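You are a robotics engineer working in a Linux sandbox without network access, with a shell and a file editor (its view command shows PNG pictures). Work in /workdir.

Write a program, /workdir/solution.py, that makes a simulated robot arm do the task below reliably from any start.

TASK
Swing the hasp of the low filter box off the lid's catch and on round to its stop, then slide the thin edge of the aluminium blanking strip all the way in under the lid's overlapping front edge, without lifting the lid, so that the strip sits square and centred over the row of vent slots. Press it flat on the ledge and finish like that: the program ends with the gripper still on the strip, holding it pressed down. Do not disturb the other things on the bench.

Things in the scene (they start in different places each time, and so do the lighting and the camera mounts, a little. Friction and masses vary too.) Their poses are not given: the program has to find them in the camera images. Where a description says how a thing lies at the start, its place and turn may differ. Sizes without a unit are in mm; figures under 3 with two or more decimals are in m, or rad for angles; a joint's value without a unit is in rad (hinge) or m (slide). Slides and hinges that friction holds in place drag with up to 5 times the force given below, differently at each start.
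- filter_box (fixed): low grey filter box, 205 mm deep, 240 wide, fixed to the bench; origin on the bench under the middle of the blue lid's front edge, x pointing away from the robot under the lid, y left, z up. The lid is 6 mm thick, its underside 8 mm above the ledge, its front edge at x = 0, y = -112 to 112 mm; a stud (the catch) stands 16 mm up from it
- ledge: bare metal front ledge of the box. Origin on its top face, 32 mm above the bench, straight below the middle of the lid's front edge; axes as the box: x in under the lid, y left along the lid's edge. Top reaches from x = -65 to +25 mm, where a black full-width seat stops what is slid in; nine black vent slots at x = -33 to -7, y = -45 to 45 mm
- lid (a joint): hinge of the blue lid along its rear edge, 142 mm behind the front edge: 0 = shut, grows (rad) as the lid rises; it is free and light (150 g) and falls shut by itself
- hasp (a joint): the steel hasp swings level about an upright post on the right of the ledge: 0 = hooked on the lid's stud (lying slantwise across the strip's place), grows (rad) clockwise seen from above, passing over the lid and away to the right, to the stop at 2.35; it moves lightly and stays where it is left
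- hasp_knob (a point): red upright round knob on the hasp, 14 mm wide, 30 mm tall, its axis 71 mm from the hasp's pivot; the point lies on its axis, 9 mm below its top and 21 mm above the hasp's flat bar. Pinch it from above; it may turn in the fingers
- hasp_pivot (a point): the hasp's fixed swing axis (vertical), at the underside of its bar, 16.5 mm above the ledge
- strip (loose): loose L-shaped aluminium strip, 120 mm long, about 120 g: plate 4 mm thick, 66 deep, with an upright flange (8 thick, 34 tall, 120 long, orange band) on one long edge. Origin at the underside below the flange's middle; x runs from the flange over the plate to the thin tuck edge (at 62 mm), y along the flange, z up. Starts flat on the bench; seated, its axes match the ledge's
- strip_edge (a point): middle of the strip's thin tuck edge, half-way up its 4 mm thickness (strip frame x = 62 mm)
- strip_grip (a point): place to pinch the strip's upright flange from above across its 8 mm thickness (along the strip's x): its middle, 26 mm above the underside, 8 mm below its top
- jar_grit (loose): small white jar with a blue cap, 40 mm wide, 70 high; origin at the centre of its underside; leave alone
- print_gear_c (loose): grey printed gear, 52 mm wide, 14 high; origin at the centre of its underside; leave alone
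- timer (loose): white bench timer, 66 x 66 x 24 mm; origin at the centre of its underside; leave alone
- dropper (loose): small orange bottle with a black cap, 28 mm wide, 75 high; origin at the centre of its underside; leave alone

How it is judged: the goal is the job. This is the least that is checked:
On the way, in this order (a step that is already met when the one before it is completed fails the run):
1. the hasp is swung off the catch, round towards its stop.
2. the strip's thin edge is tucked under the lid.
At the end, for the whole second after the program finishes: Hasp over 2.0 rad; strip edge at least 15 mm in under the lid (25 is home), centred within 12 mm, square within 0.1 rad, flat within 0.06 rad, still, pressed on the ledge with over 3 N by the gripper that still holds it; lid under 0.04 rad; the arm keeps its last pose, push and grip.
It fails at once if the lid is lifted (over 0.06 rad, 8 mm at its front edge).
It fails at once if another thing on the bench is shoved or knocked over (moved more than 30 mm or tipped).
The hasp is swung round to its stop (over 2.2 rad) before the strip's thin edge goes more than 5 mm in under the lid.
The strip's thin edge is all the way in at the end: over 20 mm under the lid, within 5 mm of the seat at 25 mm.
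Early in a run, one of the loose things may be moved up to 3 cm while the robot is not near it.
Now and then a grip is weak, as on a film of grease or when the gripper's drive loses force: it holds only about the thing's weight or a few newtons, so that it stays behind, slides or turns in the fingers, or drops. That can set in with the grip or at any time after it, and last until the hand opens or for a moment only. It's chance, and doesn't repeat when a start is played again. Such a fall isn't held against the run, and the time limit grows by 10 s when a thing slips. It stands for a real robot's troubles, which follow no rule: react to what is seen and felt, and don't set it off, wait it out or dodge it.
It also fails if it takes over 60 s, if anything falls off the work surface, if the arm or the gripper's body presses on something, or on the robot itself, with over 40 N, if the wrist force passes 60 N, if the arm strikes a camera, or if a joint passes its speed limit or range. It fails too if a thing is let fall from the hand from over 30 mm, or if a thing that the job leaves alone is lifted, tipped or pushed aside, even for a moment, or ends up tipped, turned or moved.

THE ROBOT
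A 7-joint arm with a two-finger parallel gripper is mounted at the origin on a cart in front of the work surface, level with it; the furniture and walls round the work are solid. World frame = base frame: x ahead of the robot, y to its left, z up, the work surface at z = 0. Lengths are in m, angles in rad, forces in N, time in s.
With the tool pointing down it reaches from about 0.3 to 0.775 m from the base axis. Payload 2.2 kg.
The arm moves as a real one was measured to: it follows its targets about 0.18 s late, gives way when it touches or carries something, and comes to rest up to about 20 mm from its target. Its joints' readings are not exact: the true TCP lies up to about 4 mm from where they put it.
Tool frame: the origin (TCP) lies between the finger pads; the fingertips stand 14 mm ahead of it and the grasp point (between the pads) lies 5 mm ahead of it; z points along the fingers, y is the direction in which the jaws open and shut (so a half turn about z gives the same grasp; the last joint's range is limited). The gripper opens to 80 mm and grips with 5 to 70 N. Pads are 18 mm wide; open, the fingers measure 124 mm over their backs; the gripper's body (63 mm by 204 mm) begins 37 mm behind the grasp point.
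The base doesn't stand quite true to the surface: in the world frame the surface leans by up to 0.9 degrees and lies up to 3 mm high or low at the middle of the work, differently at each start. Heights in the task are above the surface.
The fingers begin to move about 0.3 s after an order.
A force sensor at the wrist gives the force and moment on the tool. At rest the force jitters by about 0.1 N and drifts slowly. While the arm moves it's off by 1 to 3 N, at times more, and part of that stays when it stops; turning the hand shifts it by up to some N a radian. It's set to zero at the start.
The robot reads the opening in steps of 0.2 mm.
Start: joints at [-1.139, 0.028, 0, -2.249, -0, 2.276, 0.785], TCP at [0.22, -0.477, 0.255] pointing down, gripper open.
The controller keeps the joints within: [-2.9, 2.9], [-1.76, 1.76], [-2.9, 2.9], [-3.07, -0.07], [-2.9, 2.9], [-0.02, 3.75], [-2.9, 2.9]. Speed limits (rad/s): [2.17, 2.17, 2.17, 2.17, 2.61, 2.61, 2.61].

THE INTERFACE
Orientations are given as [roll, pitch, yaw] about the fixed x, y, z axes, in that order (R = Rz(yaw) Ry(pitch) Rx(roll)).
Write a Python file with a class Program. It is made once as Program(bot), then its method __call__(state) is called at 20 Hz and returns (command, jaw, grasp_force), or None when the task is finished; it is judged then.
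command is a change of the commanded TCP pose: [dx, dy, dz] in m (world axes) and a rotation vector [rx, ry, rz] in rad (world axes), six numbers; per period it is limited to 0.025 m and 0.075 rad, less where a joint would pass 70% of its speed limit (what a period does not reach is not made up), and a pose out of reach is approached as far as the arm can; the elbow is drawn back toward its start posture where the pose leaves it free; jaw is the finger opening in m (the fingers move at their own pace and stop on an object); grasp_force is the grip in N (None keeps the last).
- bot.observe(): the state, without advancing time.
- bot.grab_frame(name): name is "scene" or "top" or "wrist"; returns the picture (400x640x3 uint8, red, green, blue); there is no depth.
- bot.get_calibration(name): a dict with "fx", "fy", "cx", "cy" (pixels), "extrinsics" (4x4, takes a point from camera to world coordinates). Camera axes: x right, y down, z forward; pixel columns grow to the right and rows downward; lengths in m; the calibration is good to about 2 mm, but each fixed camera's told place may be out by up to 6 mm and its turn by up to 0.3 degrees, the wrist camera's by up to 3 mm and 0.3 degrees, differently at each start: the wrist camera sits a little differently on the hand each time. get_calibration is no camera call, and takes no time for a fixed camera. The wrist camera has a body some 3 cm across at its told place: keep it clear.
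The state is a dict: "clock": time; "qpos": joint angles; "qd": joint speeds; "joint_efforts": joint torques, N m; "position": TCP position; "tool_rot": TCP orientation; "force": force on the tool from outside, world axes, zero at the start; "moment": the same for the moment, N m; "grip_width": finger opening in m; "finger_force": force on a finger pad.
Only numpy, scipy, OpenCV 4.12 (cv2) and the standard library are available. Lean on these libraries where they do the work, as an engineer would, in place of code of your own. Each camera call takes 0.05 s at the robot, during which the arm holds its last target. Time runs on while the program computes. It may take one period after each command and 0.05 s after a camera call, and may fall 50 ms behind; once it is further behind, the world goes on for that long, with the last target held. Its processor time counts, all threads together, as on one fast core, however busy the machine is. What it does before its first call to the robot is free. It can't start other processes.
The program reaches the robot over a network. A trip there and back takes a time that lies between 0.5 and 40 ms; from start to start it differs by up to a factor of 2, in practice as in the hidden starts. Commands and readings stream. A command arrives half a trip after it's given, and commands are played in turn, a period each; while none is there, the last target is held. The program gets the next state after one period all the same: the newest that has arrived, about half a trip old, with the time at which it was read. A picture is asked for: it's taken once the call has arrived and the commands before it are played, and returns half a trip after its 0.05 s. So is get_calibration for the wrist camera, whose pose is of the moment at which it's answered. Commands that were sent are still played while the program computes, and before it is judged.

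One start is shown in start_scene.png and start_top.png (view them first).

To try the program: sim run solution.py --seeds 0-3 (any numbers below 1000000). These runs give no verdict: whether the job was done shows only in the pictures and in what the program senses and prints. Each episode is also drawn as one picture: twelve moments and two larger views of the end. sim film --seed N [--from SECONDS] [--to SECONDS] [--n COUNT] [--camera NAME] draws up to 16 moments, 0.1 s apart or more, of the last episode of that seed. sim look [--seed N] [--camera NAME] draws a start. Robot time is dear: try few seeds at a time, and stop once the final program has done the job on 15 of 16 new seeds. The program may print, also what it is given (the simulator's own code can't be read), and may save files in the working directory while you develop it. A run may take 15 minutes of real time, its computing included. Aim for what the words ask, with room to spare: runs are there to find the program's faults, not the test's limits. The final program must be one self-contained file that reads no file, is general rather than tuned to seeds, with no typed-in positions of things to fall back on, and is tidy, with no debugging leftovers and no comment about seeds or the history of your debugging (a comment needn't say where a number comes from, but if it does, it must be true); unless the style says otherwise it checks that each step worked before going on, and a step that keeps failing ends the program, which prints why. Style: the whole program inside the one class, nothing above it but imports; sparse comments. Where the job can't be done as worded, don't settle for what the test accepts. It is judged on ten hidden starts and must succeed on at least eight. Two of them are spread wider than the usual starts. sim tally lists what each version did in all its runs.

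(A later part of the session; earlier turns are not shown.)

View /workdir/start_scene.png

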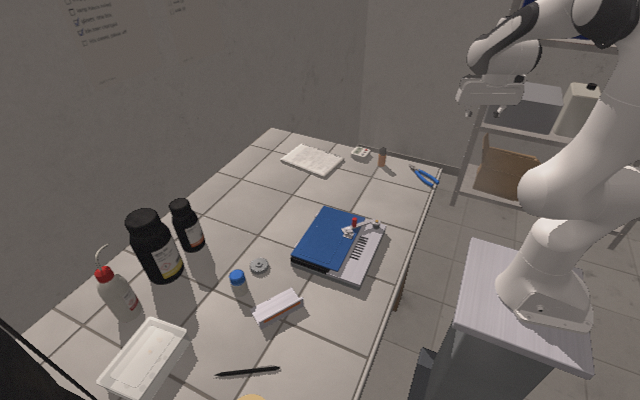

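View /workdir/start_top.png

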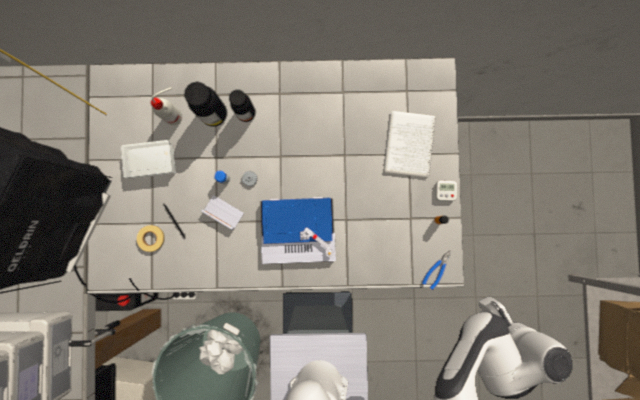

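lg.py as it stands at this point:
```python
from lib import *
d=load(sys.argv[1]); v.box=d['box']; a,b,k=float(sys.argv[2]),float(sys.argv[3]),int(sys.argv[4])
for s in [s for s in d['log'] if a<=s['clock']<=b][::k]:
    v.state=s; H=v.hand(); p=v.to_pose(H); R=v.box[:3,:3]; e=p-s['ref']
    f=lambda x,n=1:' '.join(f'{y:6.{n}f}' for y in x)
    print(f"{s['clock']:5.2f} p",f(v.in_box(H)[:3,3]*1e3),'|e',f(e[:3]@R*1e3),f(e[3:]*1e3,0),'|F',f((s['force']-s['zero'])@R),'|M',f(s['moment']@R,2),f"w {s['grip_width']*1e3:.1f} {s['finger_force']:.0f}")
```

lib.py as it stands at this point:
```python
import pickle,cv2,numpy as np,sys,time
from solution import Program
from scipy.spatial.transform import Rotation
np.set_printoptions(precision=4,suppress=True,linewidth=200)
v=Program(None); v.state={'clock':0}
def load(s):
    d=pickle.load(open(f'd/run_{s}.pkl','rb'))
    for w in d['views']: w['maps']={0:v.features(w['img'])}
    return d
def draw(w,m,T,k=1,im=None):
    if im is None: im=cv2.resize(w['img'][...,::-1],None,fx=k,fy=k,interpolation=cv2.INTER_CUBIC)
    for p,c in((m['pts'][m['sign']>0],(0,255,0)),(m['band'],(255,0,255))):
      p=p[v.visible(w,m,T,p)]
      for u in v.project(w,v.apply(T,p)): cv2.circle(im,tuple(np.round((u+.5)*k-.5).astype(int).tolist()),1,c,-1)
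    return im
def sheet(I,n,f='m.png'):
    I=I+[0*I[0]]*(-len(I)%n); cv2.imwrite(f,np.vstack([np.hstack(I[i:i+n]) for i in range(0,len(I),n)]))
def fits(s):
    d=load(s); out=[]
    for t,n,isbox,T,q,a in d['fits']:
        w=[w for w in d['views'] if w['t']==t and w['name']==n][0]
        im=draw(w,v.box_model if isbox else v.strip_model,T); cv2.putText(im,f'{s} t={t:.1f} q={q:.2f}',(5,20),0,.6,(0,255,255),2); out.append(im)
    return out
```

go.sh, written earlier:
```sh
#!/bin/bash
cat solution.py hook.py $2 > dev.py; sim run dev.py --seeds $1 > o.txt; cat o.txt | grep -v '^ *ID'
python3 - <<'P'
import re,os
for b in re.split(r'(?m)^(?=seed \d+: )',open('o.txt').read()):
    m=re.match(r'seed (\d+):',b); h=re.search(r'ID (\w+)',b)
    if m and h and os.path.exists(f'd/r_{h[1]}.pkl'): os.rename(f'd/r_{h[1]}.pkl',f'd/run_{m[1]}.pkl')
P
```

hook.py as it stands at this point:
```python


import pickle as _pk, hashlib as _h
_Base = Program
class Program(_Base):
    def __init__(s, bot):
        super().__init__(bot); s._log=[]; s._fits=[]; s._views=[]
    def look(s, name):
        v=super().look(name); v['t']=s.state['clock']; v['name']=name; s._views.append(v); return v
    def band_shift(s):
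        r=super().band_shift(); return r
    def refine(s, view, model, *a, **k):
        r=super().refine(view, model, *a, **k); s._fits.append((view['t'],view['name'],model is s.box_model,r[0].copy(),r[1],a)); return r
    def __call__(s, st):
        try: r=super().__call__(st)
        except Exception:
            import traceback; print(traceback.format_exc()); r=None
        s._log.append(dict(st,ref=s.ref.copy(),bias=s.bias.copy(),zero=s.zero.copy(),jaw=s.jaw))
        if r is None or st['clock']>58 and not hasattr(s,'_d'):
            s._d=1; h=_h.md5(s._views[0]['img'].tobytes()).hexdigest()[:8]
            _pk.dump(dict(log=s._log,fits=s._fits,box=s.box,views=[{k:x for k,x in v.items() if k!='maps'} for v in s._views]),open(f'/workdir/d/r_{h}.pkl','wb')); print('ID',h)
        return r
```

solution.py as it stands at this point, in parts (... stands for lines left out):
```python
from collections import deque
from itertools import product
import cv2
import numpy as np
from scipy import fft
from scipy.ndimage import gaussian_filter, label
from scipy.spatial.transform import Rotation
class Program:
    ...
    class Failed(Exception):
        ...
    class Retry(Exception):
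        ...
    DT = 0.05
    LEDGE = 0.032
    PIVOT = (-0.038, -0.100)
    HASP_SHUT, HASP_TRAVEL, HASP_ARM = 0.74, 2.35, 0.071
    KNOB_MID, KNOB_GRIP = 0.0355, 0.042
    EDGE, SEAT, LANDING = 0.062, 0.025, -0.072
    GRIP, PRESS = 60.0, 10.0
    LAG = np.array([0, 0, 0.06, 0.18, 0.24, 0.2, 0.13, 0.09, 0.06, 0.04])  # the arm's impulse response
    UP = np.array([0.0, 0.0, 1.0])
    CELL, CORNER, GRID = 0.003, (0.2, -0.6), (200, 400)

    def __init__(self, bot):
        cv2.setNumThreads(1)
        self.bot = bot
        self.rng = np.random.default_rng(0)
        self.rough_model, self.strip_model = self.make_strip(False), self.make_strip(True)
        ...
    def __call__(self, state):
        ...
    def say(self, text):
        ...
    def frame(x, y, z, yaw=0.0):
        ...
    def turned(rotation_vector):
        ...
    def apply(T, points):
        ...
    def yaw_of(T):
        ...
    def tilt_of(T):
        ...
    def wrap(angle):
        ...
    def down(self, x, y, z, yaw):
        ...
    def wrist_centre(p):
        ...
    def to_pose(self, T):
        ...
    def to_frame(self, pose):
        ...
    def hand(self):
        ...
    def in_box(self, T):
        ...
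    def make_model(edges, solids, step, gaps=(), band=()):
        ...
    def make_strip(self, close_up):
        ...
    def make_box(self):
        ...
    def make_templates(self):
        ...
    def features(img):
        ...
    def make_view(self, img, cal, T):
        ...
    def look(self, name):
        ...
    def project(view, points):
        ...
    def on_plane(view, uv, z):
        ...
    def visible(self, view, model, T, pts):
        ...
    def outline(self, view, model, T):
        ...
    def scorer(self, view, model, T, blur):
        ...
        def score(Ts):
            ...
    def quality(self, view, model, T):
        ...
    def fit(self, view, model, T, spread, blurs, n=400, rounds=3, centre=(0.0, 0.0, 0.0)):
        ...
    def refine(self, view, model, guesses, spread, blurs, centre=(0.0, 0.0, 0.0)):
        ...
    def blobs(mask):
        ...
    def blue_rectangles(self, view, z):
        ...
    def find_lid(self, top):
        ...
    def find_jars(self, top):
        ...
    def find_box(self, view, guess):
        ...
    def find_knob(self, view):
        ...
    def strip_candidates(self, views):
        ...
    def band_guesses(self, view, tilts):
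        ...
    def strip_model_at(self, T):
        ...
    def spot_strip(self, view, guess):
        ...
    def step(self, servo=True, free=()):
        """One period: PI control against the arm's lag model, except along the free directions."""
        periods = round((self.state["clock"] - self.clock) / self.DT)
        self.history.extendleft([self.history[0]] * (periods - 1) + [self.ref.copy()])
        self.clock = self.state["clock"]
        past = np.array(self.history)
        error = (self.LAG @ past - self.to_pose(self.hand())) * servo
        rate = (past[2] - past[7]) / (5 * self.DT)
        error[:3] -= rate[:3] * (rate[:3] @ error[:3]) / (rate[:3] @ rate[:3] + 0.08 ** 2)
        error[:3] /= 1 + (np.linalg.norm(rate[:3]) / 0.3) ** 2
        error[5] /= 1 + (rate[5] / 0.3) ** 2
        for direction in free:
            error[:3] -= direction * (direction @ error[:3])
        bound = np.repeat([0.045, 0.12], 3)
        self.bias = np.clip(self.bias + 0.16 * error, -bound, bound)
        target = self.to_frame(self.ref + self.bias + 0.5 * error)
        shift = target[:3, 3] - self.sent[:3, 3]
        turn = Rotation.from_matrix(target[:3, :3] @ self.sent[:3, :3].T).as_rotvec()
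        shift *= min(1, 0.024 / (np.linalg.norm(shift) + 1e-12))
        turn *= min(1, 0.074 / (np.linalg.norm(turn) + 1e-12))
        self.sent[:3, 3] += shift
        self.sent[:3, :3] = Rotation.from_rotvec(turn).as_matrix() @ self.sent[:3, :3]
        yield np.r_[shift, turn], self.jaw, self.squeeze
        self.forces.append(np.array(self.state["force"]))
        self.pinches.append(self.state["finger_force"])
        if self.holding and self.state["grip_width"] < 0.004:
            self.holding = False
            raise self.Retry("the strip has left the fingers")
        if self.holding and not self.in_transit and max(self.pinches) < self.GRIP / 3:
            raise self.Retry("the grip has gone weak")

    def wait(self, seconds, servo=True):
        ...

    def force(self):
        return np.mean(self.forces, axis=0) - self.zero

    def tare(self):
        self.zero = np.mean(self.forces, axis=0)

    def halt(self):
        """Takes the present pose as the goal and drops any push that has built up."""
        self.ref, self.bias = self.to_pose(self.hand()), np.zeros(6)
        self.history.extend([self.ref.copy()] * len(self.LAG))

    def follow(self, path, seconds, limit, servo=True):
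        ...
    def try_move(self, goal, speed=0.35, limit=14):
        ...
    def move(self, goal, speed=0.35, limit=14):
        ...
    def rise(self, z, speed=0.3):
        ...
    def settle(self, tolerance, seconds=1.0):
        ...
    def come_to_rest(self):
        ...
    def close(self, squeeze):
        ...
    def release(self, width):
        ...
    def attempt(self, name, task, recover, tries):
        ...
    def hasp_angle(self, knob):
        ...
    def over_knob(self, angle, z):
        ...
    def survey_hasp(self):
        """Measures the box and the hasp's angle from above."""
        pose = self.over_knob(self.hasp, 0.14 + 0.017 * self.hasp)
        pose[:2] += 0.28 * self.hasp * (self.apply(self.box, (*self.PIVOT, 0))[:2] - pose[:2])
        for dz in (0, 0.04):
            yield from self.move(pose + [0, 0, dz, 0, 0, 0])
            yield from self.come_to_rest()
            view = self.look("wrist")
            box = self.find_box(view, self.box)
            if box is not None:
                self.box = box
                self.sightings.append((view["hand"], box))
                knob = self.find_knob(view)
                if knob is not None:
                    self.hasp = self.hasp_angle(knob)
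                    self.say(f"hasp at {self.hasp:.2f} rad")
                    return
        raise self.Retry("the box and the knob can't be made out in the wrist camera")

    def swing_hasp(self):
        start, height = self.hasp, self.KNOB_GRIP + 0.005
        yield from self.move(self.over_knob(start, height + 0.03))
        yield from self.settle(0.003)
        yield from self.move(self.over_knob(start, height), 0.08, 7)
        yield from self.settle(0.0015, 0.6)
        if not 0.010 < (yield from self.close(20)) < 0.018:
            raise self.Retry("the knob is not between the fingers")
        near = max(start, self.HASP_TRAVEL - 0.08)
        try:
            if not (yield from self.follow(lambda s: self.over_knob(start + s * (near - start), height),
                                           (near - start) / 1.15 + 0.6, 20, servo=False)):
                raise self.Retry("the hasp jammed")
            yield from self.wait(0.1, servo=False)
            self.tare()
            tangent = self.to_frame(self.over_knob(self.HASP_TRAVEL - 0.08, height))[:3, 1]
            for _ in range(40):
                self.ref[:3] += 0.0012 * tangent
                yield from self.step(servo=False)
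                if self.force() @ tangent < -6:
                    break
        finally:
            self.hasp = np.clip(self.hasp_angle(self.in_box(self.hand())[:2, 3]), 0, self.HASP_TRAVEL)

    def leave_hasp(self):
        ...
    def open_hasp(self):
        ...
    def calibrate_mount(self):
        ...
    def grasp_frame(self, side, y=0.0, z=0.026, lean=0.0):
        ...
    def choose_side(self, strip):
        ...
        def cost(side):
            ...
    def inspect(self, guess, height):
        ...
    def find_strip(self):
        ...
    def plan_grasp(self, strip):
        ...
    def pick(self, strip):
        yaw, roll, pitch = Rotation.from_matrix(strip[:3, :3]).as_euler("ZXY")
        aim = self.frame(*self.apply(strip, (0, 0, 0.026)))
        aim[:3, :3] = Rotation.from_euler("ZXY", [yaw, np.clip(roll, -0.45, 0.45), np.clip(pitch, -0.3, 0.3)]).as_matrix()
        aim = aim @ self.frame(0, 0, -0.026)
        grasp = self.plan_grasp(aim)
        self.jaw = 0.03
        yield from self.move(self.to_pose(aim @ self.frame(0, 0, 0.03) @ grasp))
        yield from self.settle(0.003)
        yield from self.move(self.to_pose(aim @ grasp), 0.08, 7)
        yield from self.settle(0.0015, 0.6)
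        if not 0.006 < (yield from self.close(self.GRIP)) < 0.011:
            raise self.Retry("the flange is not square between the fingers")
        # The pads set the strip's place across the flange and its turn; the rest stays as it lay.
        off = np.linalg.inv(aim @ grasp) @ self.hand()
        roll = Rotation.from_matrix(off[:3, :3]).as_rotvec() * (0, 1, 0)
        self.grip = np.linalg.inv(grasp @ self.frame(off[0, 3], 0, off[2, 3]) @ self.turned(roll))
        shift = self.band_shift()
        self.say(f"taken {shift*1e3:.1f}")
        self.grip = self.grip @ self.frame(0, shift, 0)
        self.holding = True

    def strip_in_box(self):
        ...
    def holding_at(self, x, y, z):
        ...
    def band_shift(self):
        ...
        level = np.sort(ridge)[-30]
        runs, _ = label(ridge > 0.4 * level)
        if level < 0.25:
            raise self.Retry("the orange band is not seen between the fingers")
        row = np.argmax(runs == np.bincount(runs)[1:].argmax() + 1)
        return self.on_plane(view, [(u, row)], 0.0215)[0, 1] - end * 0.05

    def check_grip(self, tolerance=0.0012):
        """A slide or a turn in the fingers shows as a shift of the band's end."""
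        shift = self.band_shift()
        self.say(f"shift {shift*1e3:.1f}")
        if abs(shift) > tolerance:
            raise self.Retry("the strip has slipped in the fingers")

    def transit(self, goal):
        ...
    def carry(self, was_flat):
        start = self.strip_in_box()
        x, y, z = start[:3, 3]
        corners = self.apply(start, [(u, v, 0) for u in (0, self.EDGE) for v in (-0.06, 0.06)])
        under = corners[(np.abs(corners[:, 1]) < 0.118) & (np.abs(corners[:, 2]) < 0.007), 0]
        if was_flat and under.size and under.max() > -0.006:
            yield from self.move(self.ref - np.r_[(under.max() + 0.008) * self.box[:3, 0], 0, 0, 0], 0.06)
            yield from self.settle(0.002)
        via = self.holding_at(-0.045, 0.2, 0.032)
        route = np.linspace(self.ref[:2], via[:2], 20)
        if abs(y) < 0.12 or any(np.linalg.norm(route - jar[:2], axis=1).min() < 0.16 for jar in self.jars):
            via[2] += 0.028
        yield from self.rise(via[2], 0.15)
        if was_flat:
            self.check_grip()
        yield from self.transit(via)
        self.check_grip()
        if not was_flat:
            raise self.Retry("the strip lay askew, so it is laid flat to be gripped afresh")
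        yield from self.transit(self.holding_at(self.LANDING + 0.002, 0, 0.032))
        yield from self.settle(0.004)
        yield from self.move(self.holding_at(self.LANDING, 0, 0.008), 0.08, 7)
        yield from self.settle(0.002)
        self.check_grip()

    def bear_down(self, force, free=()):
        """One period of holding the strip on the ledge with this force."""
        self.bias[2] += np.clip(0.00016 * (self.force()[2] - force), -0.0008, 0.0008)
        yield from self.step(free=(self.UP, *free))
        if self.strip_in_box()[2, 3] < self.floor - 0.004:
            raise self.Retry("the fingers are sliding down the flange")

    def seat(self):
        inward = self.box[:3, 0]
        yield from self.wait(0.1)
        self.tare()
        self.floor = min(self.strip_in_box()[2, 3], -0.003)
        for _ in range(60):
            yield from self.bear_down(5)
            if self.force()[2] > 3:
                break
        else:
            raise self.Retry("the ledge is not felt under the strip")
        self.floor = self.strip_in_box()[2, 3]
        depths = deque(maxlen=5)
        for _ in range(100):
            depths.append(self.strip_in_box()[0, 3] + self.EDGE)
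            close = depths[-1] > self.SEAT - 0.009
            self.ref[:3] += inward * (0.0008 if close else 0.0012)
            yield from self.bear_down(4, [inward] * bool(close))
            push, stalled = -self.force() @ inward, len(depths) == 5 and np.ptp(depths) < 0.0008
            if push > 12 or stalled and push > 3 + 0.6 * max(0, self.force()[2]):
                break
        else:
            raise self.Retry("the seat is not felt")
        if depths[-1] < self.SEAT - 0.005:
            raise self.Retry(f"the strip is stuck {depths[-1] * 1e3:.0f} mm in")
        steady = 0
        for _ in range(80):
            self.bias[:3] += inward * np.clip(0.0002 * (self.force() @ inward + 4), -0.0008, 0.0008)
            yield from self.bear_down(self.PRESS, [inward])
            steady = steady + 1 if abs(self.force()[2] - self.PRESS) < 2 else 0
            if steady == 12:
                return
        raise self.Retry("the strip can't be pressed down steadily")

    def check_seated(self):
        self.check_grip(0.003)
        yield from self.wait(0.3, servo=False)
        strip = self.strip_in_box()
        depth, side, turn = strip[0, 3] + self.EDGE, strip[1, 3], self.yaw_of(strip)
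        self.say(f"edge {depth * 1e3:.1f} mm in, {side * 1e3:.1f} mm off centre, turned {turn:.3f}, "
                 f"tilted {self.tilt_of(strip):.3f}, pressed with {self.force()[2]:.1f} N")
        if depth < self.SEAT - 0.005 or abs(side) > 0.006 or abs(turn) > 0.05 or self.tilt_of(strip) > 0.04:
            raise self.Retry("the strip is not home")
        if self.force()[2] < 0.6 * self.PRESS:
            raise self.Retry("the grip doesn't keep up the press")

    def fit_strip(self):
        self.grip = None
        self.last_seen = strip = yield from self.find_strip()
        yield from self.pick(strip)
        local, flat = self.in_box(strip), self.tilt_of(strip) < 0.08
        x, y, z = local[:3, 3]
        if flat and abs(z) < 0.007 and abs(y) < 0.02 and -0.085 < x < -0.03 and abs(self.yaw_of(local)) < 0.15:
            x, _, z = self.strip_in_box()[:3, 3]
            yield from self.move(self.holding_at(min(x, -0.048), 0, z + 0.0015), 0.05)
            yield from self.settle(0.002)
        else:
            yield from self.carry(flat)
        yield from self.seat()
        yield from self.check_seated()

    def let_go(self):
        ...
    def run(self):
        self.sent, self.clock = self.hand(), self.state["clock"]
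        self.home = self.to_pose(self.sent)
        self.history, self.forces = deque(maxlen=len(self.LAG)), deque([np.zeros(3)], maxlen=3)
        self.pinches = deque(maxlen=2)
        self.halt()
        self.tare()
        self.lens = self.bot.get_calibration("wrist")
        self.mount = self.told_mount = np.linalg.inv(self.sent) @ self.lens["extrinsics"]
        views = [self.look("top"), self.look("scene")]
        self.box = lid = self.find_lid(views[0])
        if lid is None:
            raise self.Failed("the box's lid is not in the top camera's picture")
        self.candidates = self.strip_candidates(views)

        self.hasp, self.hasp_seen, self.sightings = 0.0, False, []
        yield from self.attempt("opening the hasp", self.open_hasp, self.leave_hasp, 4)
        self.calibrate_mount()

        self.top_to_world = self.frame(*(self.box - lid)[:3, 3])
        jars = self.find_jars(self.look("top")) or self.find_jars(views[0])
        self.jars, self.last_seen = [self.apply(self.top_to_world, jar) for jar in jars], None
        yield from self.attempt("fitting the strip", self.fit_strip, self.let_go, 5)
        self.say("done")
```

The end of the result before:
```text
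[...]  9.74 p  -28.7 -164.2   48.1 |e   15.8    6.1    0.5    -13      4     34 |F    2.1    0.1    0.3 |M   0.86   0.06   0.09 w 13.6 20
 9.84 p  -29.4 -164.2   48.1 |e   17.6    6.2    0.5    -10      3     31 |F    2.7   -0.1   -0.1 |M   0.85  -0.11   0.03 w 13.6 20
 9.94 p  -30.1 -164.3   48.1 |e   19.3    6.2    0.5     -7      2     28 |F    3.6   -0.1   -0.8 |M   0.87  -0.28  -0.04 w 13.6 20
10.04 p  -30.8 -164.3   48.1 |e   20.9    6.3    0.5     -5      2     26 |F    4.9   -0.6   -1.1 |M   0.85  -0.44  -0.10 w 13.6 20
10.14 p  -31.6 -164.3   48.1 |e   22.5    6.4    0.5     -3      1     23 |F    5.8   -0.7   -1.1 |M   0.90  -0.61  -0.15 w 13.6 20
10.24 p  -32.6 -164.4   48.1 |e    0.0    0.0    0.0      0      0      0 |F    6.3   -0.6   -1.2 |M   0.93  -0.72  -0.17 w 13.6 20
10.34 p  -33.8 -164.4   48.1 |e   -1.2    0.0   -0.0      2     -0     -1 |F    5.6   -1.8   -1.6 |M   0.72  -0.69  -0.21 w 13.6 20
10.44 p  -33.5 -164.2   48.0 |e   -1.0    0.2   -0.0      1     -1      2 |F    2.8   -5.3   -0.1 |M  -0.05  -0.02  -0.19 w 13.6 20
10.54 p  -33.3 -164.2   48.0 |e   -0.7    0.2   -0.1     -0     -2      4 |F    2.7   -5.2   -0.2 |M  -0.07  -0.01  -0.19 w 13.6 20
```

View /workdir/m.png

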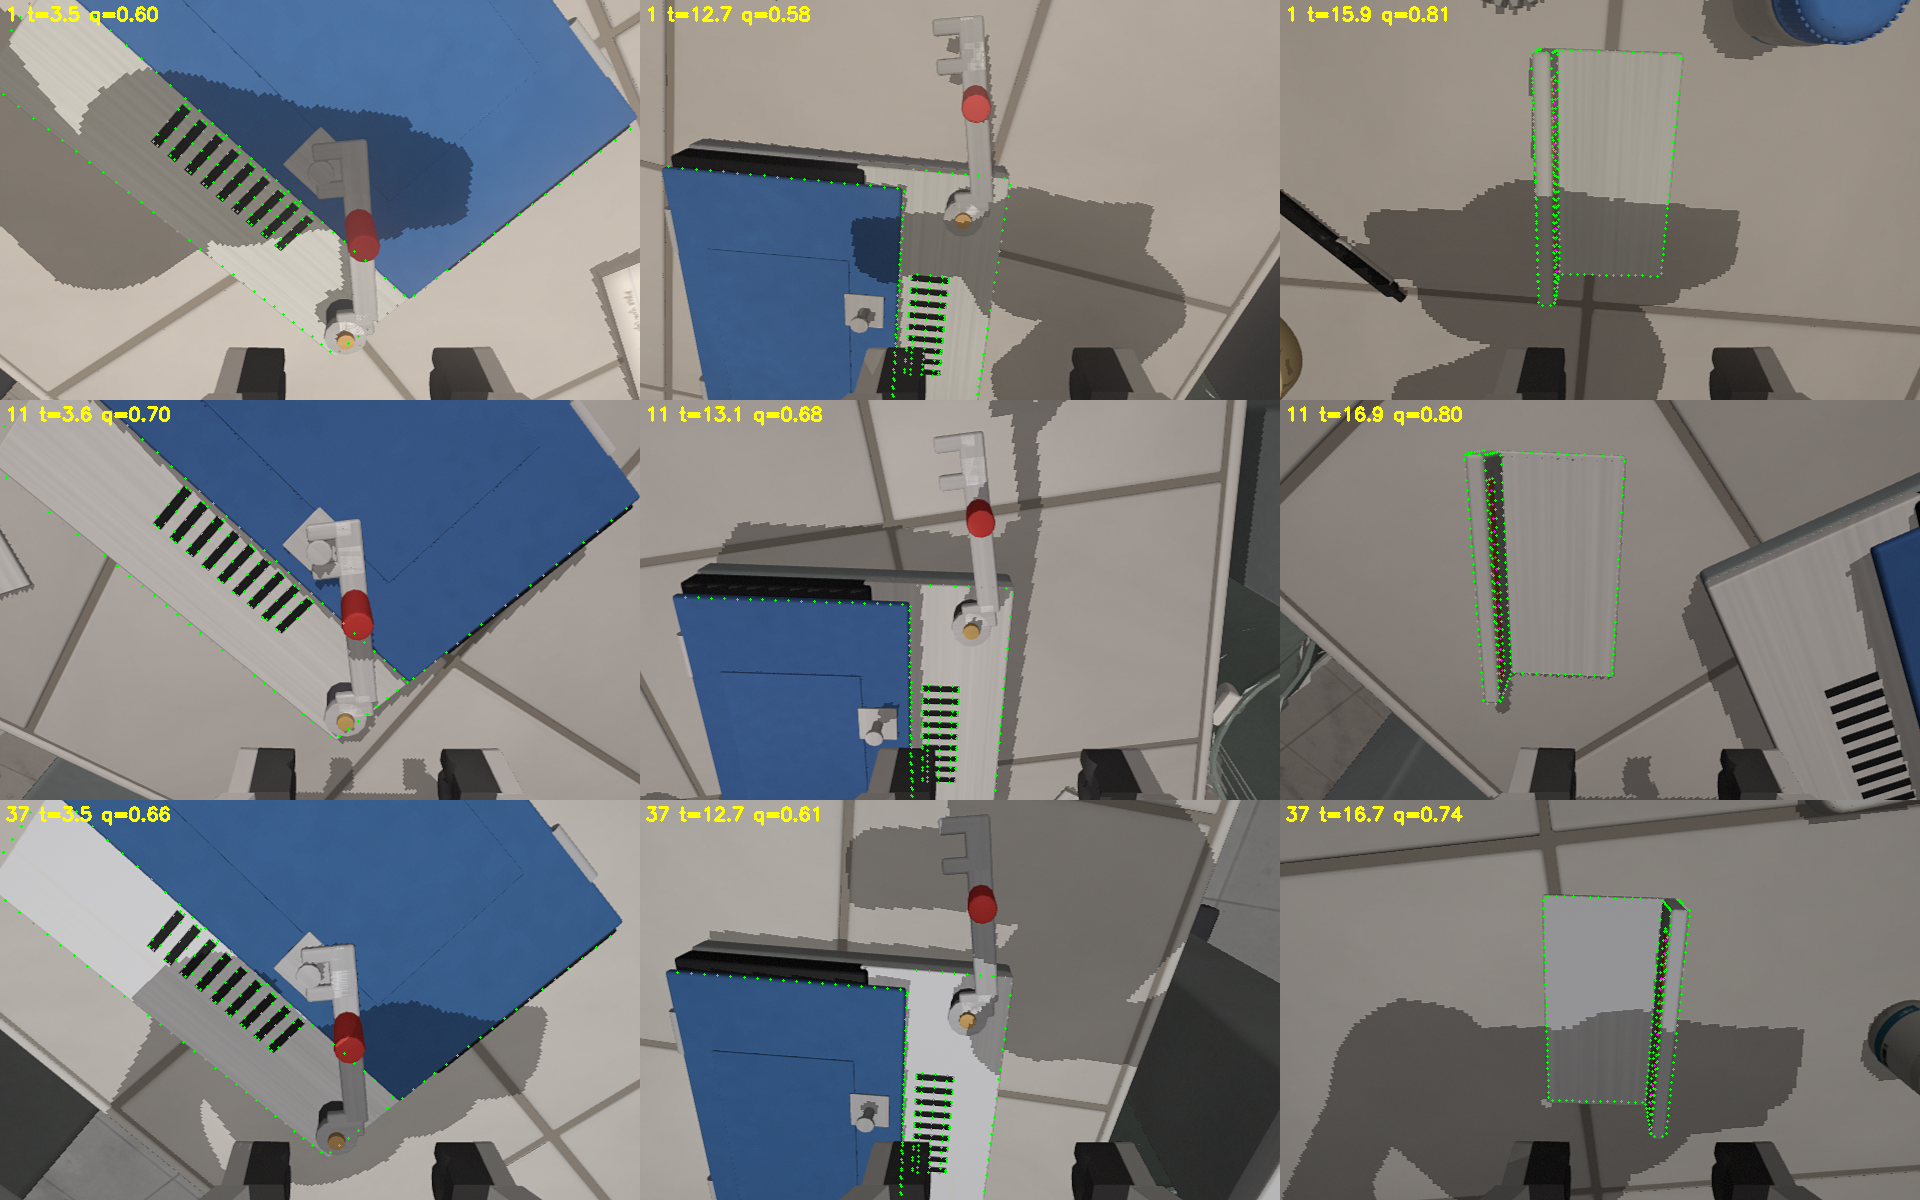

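```bash
cd /workdir; python3 lg.py 1 10.3 11.7 2; python3 - <<'E'
from lib import *
out=[]
for s in (1,11,37,39):
    d=load(s); t,n,isbox,T,q,a=[f for f in d['fits'] if f[2]][1]
    w=[w for w in d['views'] if w['t']==t and w['name']==n][0]; v.box=T; print(v.find_knob(w))
    c=.0002; H=w['P']@T@np.array([[0,-c,-.0],[-c,0,-0.06],[0,0,.0205],[0,0,1]])
    im=cv2.warpPerspective(w['img'][...,::-1],H,(900,350),flags=cv2.INTER_CUBIC|cv2.WARP_INVERSE_MAP)
    for x in range(0,900,50): im[::4,x]=(0,255,0)
    for y in range(0,350,50): im[y,::4]=(0,255,0)
    out.append(im)
sheet(out,2)
E
```

View /workdir/m.png

```text
10.34 p  -33.8 -164.4   48.1 |e   -1.2    0.0   -0.0      2     -0     -1 |F    5.6   -1.8   -1.6 |M   0.72  -0.69  -0.21 w 13.6 20
10.44 p  -33.5 -164.2   48.0 |e   -1.0    0.2   -0.0      1     -1      2 |F    2.8   -5.3   -0.1 |M  -0.05  -0.02  -0.19 w 13.6 20
10.54 p  -33.3 -164.2   48.0 |e   -0.7    0.2   -0.1     -0     -2      4 |F    2.7   -5.2   -0.2 |M  -0.07  -0.01  -0.19 w 13.6 20
10.64 p  -33.4 -163.9   47.4 |e   -0.9    0.5   -0.7     -1     -1      8 |F    1.8   -5.1   -4.6 |M   0.00  -0.00   0.00 w 19.1 0
10.74 p  -33.6 -163.7   46.9 |e   -1.1    0.7   -1.2     -2     -0     11 |F    2.1   -5.1   -4.2 |M  -0.01  -0.02  -0.00 w 28.6 0
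10.84 p  -33.8 -163.8   46.6 |e   -1.3    0.6   -1.6     -3      1     12 |F   -0.1    0.0   -0.0 |M  -0.01  -0.02  -0.00 w 37.7 0
10.94 p  -34.0 -163.8   46.3 |e   -1.5    0.6   -6.0     -4      1     12 |F    0.1    0.1    0.0 |M  -0.03  -0.02   0.00 w 39.7 0
11.04 p  -34.2 -163.8   46.0 |e   -1.6    0.6  -17.4     -4      1      8 |F   -0.1   -0.1    0.1 |M  -0.01  -0.03  -0.00 w 40.0 0
11.14 p  -34.1 -164.0   46.5 |e   -1.5    0.4  -30.0     -4      0      4 |F   -0.2    0.1   -1.1 |M   0.00  -0.00  -0.01 w 40.0 0
11.24 p  -32.4 -164.9   51.2 |e    0.2   -0.5  -33.1      1     -5      2 |F   -0.4    0.4   -0.7 |M  -0.01  -0.01  -0.01 w 40.0 0
11.34 p  -30.0 -165.7   61.5 |e    2.6   -1.3  -24.1      8     -9      2 |F   -0.0    0.9    0.1 |M  -0.02  -0.01  -0.00 w 40.0 0
11.44 p  -29.0 -165.6   73.7 |e    3.6   -1.1  -11.9     10     -7      2 |F   -0.4   -0.8    0.1 |M   0.00  -0.02  -0.01 w 40.0 0
11.54 p  -29.2 -165.5   82.9 |e    3.4   -1.4   -3.6      9     -2      1 |F   -0.6    0.2    0.9 |M  -0.01  -0.01  -0.01 w 40.0 0
11.64 p  -30.0 -165.9   87.3 |e    2.9   -4.4   -5.3      7     -0     -2 |F   -0.2    0.0    0.4 |M  -0.02  -0.01  -0.01 w 40.0 0
[-0.0363 -0.1675]
[-0.04   -0.1709]
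[-0.0393 -0.1698]
[-0.0403 -0.1699]
```

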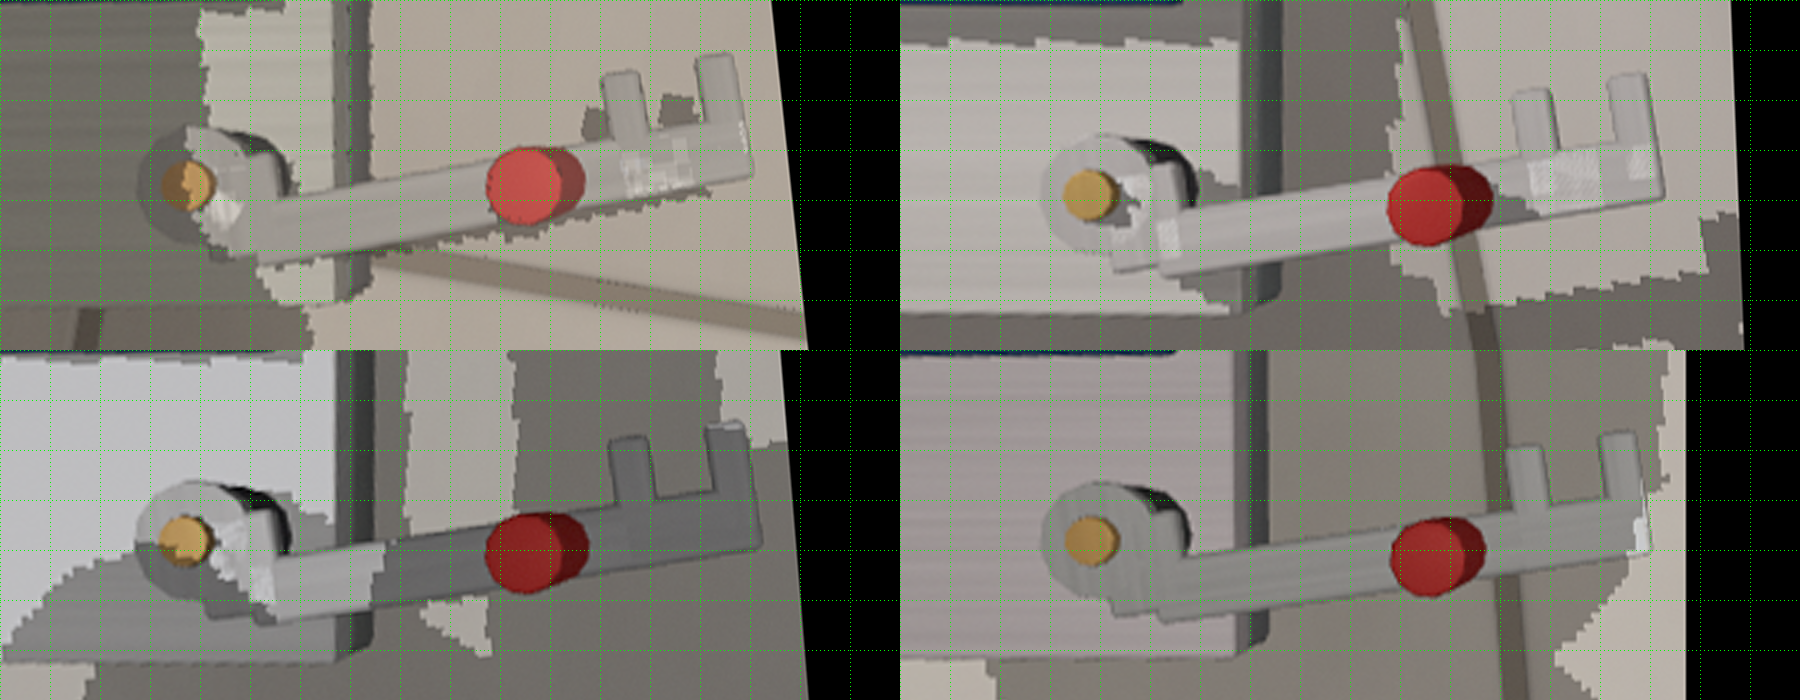

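```bash
cd /workdir; python3 - <<'E'
s=open('solution.py').read()
def rep(a,b):
    global s
    assert s.count(a)==1,(s.count(a),a); s=s.replace(a,b)
def between(a,b,new):
    global s
    i=s.index(a); j=s.index(b,i); s=s[:i]+new+s[j:]
rep("self.close(20)","self.close(10)")
between("            for _ in range(40):\n                self.ref[:3] += 0.0012 * tangent","        finally:\n            self.hasp","""            for _ in range(45):
                self.ref[:3] += 0.0012 * tangent
                yield from self.step(servo=False)
                if self.blocked(tangent, 6):
                    break
""")
rep("    def halt(self):",'''    def blocked(self, direction, force):
        """Whether the hand has stalled against this force, or has met a good deal more."""
        push = -self.force() @ direction
        return push > force + 5 or push > force and np.ptp(np.array(self.track) @ direction) < 0.0008

    def halt(self):''')
rep("""        self.pinches.append(self.state["finger_force"])
""","""        self.moments.append(np.array(self.state["moment"]))
        self.track.append(np.array(self.state["position"]))
        self.pinches.append(self.state["finger_force"])
""")
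rep("""        self.history, self.forces = deque(maxlen=len(self.LAG)), deque([np.zeros(3)], maxlen=3)
        self.pinches = deque(maxlen=2)
""","""        self.history, self.track, self.pinches = deque(maxlen=len(self.LAG)), deque(maxlen=5), deque(maxlen=2)
        self.forces, self.moments = deque([np.zeros(3)], maxlen=3), deque([np.zeros(3)], maxlen=3)
""")
rep("""        self.zero = np.mean(self.forces, axis=0)
""","""        self.zero, self.zero_moment = np.mean(self.forces, axis=0), np.mean(self.moments, axis=0)

    def moment_about(self, point):
        sensor = self.apply(self.hand(), (0, 0, -self.SENSOR))
        return np.mean(self.moments, axis=0) - self.zero_moment - np.cross(point - sensor, self.force())
""")
rep("    UP = np.array([0.0, 0.0, 1.0])\n","    SENSOR = 0.15  # behind the TCP\n")
rep("            error[:3] -= direction * (direction @ error[:3])","            error -= direction * (direction @ error)")
rep("free=(self.UP, *free)","free=(np.eye(6)[2], *free)")
between("    def seat(self):","    def check_seated",'''    def touch_down(self):
        yield from self.wait(0.1)
        self.tare()
        self.floor = min(self.strip_in_box()[2, 3], -0.006)
        for _ in range(60):
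            yield from self.bear_down(6)
            if self.force()[2] > 3:
                self.floor = self.strip_in_box()[2, 3]
                return
        raise self.Retry("the ledge is not felt under the strip")

    def slide_home(self):
        inward = np.r_[self.box[:3, 0], 0, 0, 0]
        for _ in range(100):
            depth = self.strip_in_box()[0, 3] + self.EDGE
            close = depth > self.SEAT - 0.009
            self.ref += inward * (0.0008 if close else 0.0012)
            yield from self.bear_down(4, [inward] if close else [])
            if self.blocked(inward[:3], 3 + 0.6 * max(0, self.force()[2])):
                if depth < self.SEAT - 0.008:
                    raise self.Retry(f"the strip is stuck with its edge at {depth * 1e3:.0f} mm")
                return
        raise self.Retry("the seat is not felt")

    def press(self):
        """Builds up the press, eases off the seat and rolls until both ends of the strip bear."""
        inward = np.r_[self.box[:3, 0], 0, 0, 0]
        turn = self.yaw_of(self.box) - self.ref[5]
        roll = np.array([0, 0, 0, np.cos(turn), np.sin(turn), 0])
        steady = 0
        for n in range(80):
            self.bias += inward * np.clip(0.0002 * (self.force() @ inward[:3] + 4), -0.0008, 0.0008)
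            torque = self.moment_about((self.hand() @ self.grip)[:3, 3]) @ inward[:3]
            if abs(roll @ (self.to_pose(self.hand()) - self.ref)) > 0.03 or n > 60:
                torque = 0.0
            self.bias += roll * 0.0025 * np.clip(torque, -0.6, 0.6)
            yield from self.bear_down(self.PRESS, [inward, roll])
            steady = steady + 1 if abs(self.force()[2] - self.PRESS) < 2 and abs(torque) < 0.35 else 0
            if steady == 10:
                return
        raise self.Retry("the strip can't be pressed down steadily")

''')
rep("        yield from self.seat()\n","        yield from self.touch_down()\n        yield from self.slide_home()\n        yield from self.press()\n")
rep("depth < self.SEAT - 0.005 or abs(side) > 0.006 or abs(turn) > 0.05 or self.tilt_of(strip) > 0.04","depth < self.SEAT - 0.008 or abs(side) > 0.006 or abs(turn) > 0.05 or self.tilt_of(strip) > 0.045")
rep("self.LANDING, 0, 0.008)","self.LANDING, 0, 0.011)")
rep("        for dz in (0, 0.04):\n","        self.jaw = 0.08\n        for dz in (0, 0.04):\n")
rep("""        start, height = self.hasp, self.KNOB_GRIP + 0.005
""","""        start, height = self.hasp, self.KNOB_GRIP + 0.005
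        self.jaw = 0.04
""")
rep("""        self.say(f"shift {shift*1e3:.1f}")
        if abs(shift) > tolerance:
            raise self.Retry("the strip has slipped in the fingers")""","""        if abs(shift) > tolerance:
            raise self.Retry(f"the strip has slipped in the fingers (its band by {shift * 1e3:.1f} mm)")""")
rep("""        shift = self.band_shift()
        self.say(f"taken {shift*1e3:.1f}")
        self.grip = self.grip @ self.frame(0, shift, 0)
""","""        self.grip = self.grip @ self.frame(0, self.band_shift(), 0)
""")
rep("    def check_grip(self, tolerance=0.0012)","    def check_grip(self, tolerance=0.0015)")
rep("""        self.jaw = 0.03
        yield from self.move(self.to_pose(aim @ self.frame""","""        self.jaw = 0.03
        yield from self.move(self.to_pose(aim @ self.frame""")
open('solution.py','w').write(s)
h=open('hook.py').read()
h=h.replace("r=super().band_shift(); return r","r=super().band_shift(); s._sh=getattr(s,'_sh',[])+[round(float(r)*1e3,1)]; return r")
h=h.replace("            s._d=1;","            print('shifts',getattr(s,'_sh',None), 'torque', s.moment_about((s.hand()@s.grip)[:3,3])@s.box[:3,:3] if getattr(s,'grip',None) is not None else 0)\n            if r is None: s.look('wrist'); s.look('top'); s.look('scene')\n            s._d=1;").replace("box=s.box,","box=s.box,grip=getattr(s,'grip',None),")
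open('hook.py','w').write(h)
E
./go.sh 11,1,2,32,25,24
```

```text
seed 11: ran (33.52 s, 0.52 s of it while the program computed)
  peaks (forces smoothed over 0.04 s; joint_speed as a share of its limit): {'wrist_N': 16.44, 'joint_speed': 0.4}
  printed:
      3.6 s  box at [0.542 0.04  0.027], turned -0.23, fit 0.70
      3.6 s  hasp at -0.00 rad
     13.4 s  box at [0.543 0.047 0.022], turned -0.22, fit 0.78
     13.4 s  hasp at 2.36 rad
     17.2 s  strip at [ 0.421  0.236 -0.008], turned -0.72, tilted 0.00, fit 0.80
     32.0 s  edge 20.9 mm in, -0.3 mm off centre, turned 0.002, tilted 0.011, pressed with 9.3 N
     32.0 s  done
    shifts [-2.7, 0.3, 0.0, 0.0, 0.3] torque [-0.11926802 -0.03570058  0.19696514]
seed 1: ran (32.77 s, 0.53 s of it while the program computed)
  peaks (forces smoothed over 0.04 s; joint_speed as a share of its limit): {'wrist_N': 16.43, 'joint_speed': 0.58}
  printed:
      3.5 s  box at [ 0.566 -0.046  0.031], turned 0.14, fit 0.60
      3.5 s  hasp at 0.03 rad
     13.0 s  box at [ 0.569 -0.045  0.029], turned 0.14, fit 0.72
     13.0 s  hasp at 2.33 rad
     16.2 s  strip at [ 0.615  0.354 -0.003], turned -1.54, tilted 0.00, fit 0.82
     31.3 s  edge 23.7 mm in, -0.6 mm off centre, turned -0.001, tilted 0.009, pressed with 9.7 N
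     31.3 s  done
    shifts [-4.2, 0.2, 0.2, 0.5, 0.5] torque [-0.05979758  0.26769142  0.31523056]
seed 2: ran (41.62 s, 0.61 s of it while the program computed)
  peaks (forces smoothed over 0.04 s; joint_speed as a share of its limit): {'wrist_N': 15.34, 'joint_speed': 0.44}
  printed:
      3.5 s  box at [ 0.557 -0.04   0.029], turned -0.20, fit 0.68
      3.5 s  hasp at 0.07 rad
     13.3 s  box at [ 0.558 -0.035  0.026], turned -0.20, fit 0.82
     13.3 s  hasp at 2.35 rad
     16.7 s  strip at [0.659 0.264 0.   ], turned 1.85, tilted 0.00, fit 0.77
     29.8 s  fitting the strip: the fingers are sliding down the flange
     32.5 s  strip at [ 0.517 -0.035  0.026], turned -0.20, tilted 0.00, fit 0.83
     40.1 s  edge 21.9 mm in, -0.8 mm off centre, turned -0.004, tilted 0.003, pressed with 12.5 N
     40.1 s  done
    shifts [1.9, -0.0, -0.2, -0.2, 5.3, 0.2] torque [-0.13793038  0.03958857  0.24147089]
seed 32: ran (35.38 s, 0.52 s of it while the program computed)
  peaks (forces smoothed over 0.04 s; joint_speed as a share of its limit): {'wrist_N': 11.01, 'joint_speed': 0.47}
  printed:
      3.7 s  box at [0.515 0.074 0.033], turned -0.11, fit 0.68
      3.7 s  hasp at 0.07 rad
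     13.7 s  box at [0.516 0.072 0.03 ], turned -0.10, fit 0.78
     13.7 s  hasp at 2.36 rad
     17.8 s  strip at [0.566 0.338 0.   ], turned 3.02, tilted 0.00, fit 0.76
     33.9 s  edge 21.5 mm in, -0.3 mm off centre, turned -0.000, tilted 0.016, pressed with 10.1 N
     33.9 s  done
    shifts [-2.4, -0.2, -0.2, 0.0, 0.0] torque [-0.12111937 -0.28352831  0.27805785]
seed 25: ran (33.11 s, 0.47 s of it while the program computed)
  peaks (forces smoothed over 0.04 s; joint_speed as a share of its limit): {'wrist_N': 15.68, 'joint_speed': 0.39}
  printed:
      3.3 s  box at [ 0.55  -0.125  0.032], turned -0.09, fit 0.71
      3.3 s  hasp at -0.00 rad
     12.8 s  box at [ 0.554 -0.124  0.029], turned -0.08, fit 0.75
     12.8 s  hasp at 2.34 rad
     16.2 s  strip at [ 0.528  0.25  -0.002], turned 1.91, tilted 0.00, fit 0.76
     31.6 s  edge 23.7 mm in, -0.4 mm off centre, turned 0.000, tilted 0.020, pressed with 10.0 N
     31.6 s  done
    shifts [1.5, -0.0, -0.0, -0.0, 0.2] torque [-0.0795596   0.18870451  0.28045354]
seed 24: ran (33.37 s, 0.53 s of it while the program computed)
  peaks (forces smoothed over 0.04 s; joint_speed as a share of its limit): {'wrist_N': 15.67, 'joint_speed': 0.38}
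  printed:
      3.5 s  box at [0.49  0.008 0.028], turned -0.03, fit 0.70
      3.5 s  hasp at 0.07 rad
     13.3 s  box at [0.493 0.    0.028], turned -0.03, fit 0.80
     13.3 s  hasp at 2.35 rad
     17.4 s  strip at [0.546 0.24  0.   ], turned -0.20, tilted 0.00, fit 0.87
     31.9 s  edge 23.7 mm in, -0.1 mm off centre, turned 0.003, tilted 0.003, pressed with 9.8 N
     31.9 s  done
    shifts [-0.3, 0.0, 0.0, 0.0, 0.0] torque [-0.01323983 -0.04075797  0.13351732]
seed 1 drawn, picture: /workdir/pics/film_56_1.png
seed 2 drawn, picture: /workdir/pics/film_56_2.png
seed 11 drawn, picture: /workdir/pics/film_56_11.png
seed 24 drawn, picture: /workdir/pics/film_56_24.png
seed 25 drawn, picture: /workdir/pics/film_56_25.png
seed 32 drawn, picture: /workdir/pics/film_56_32.png
6 run
```

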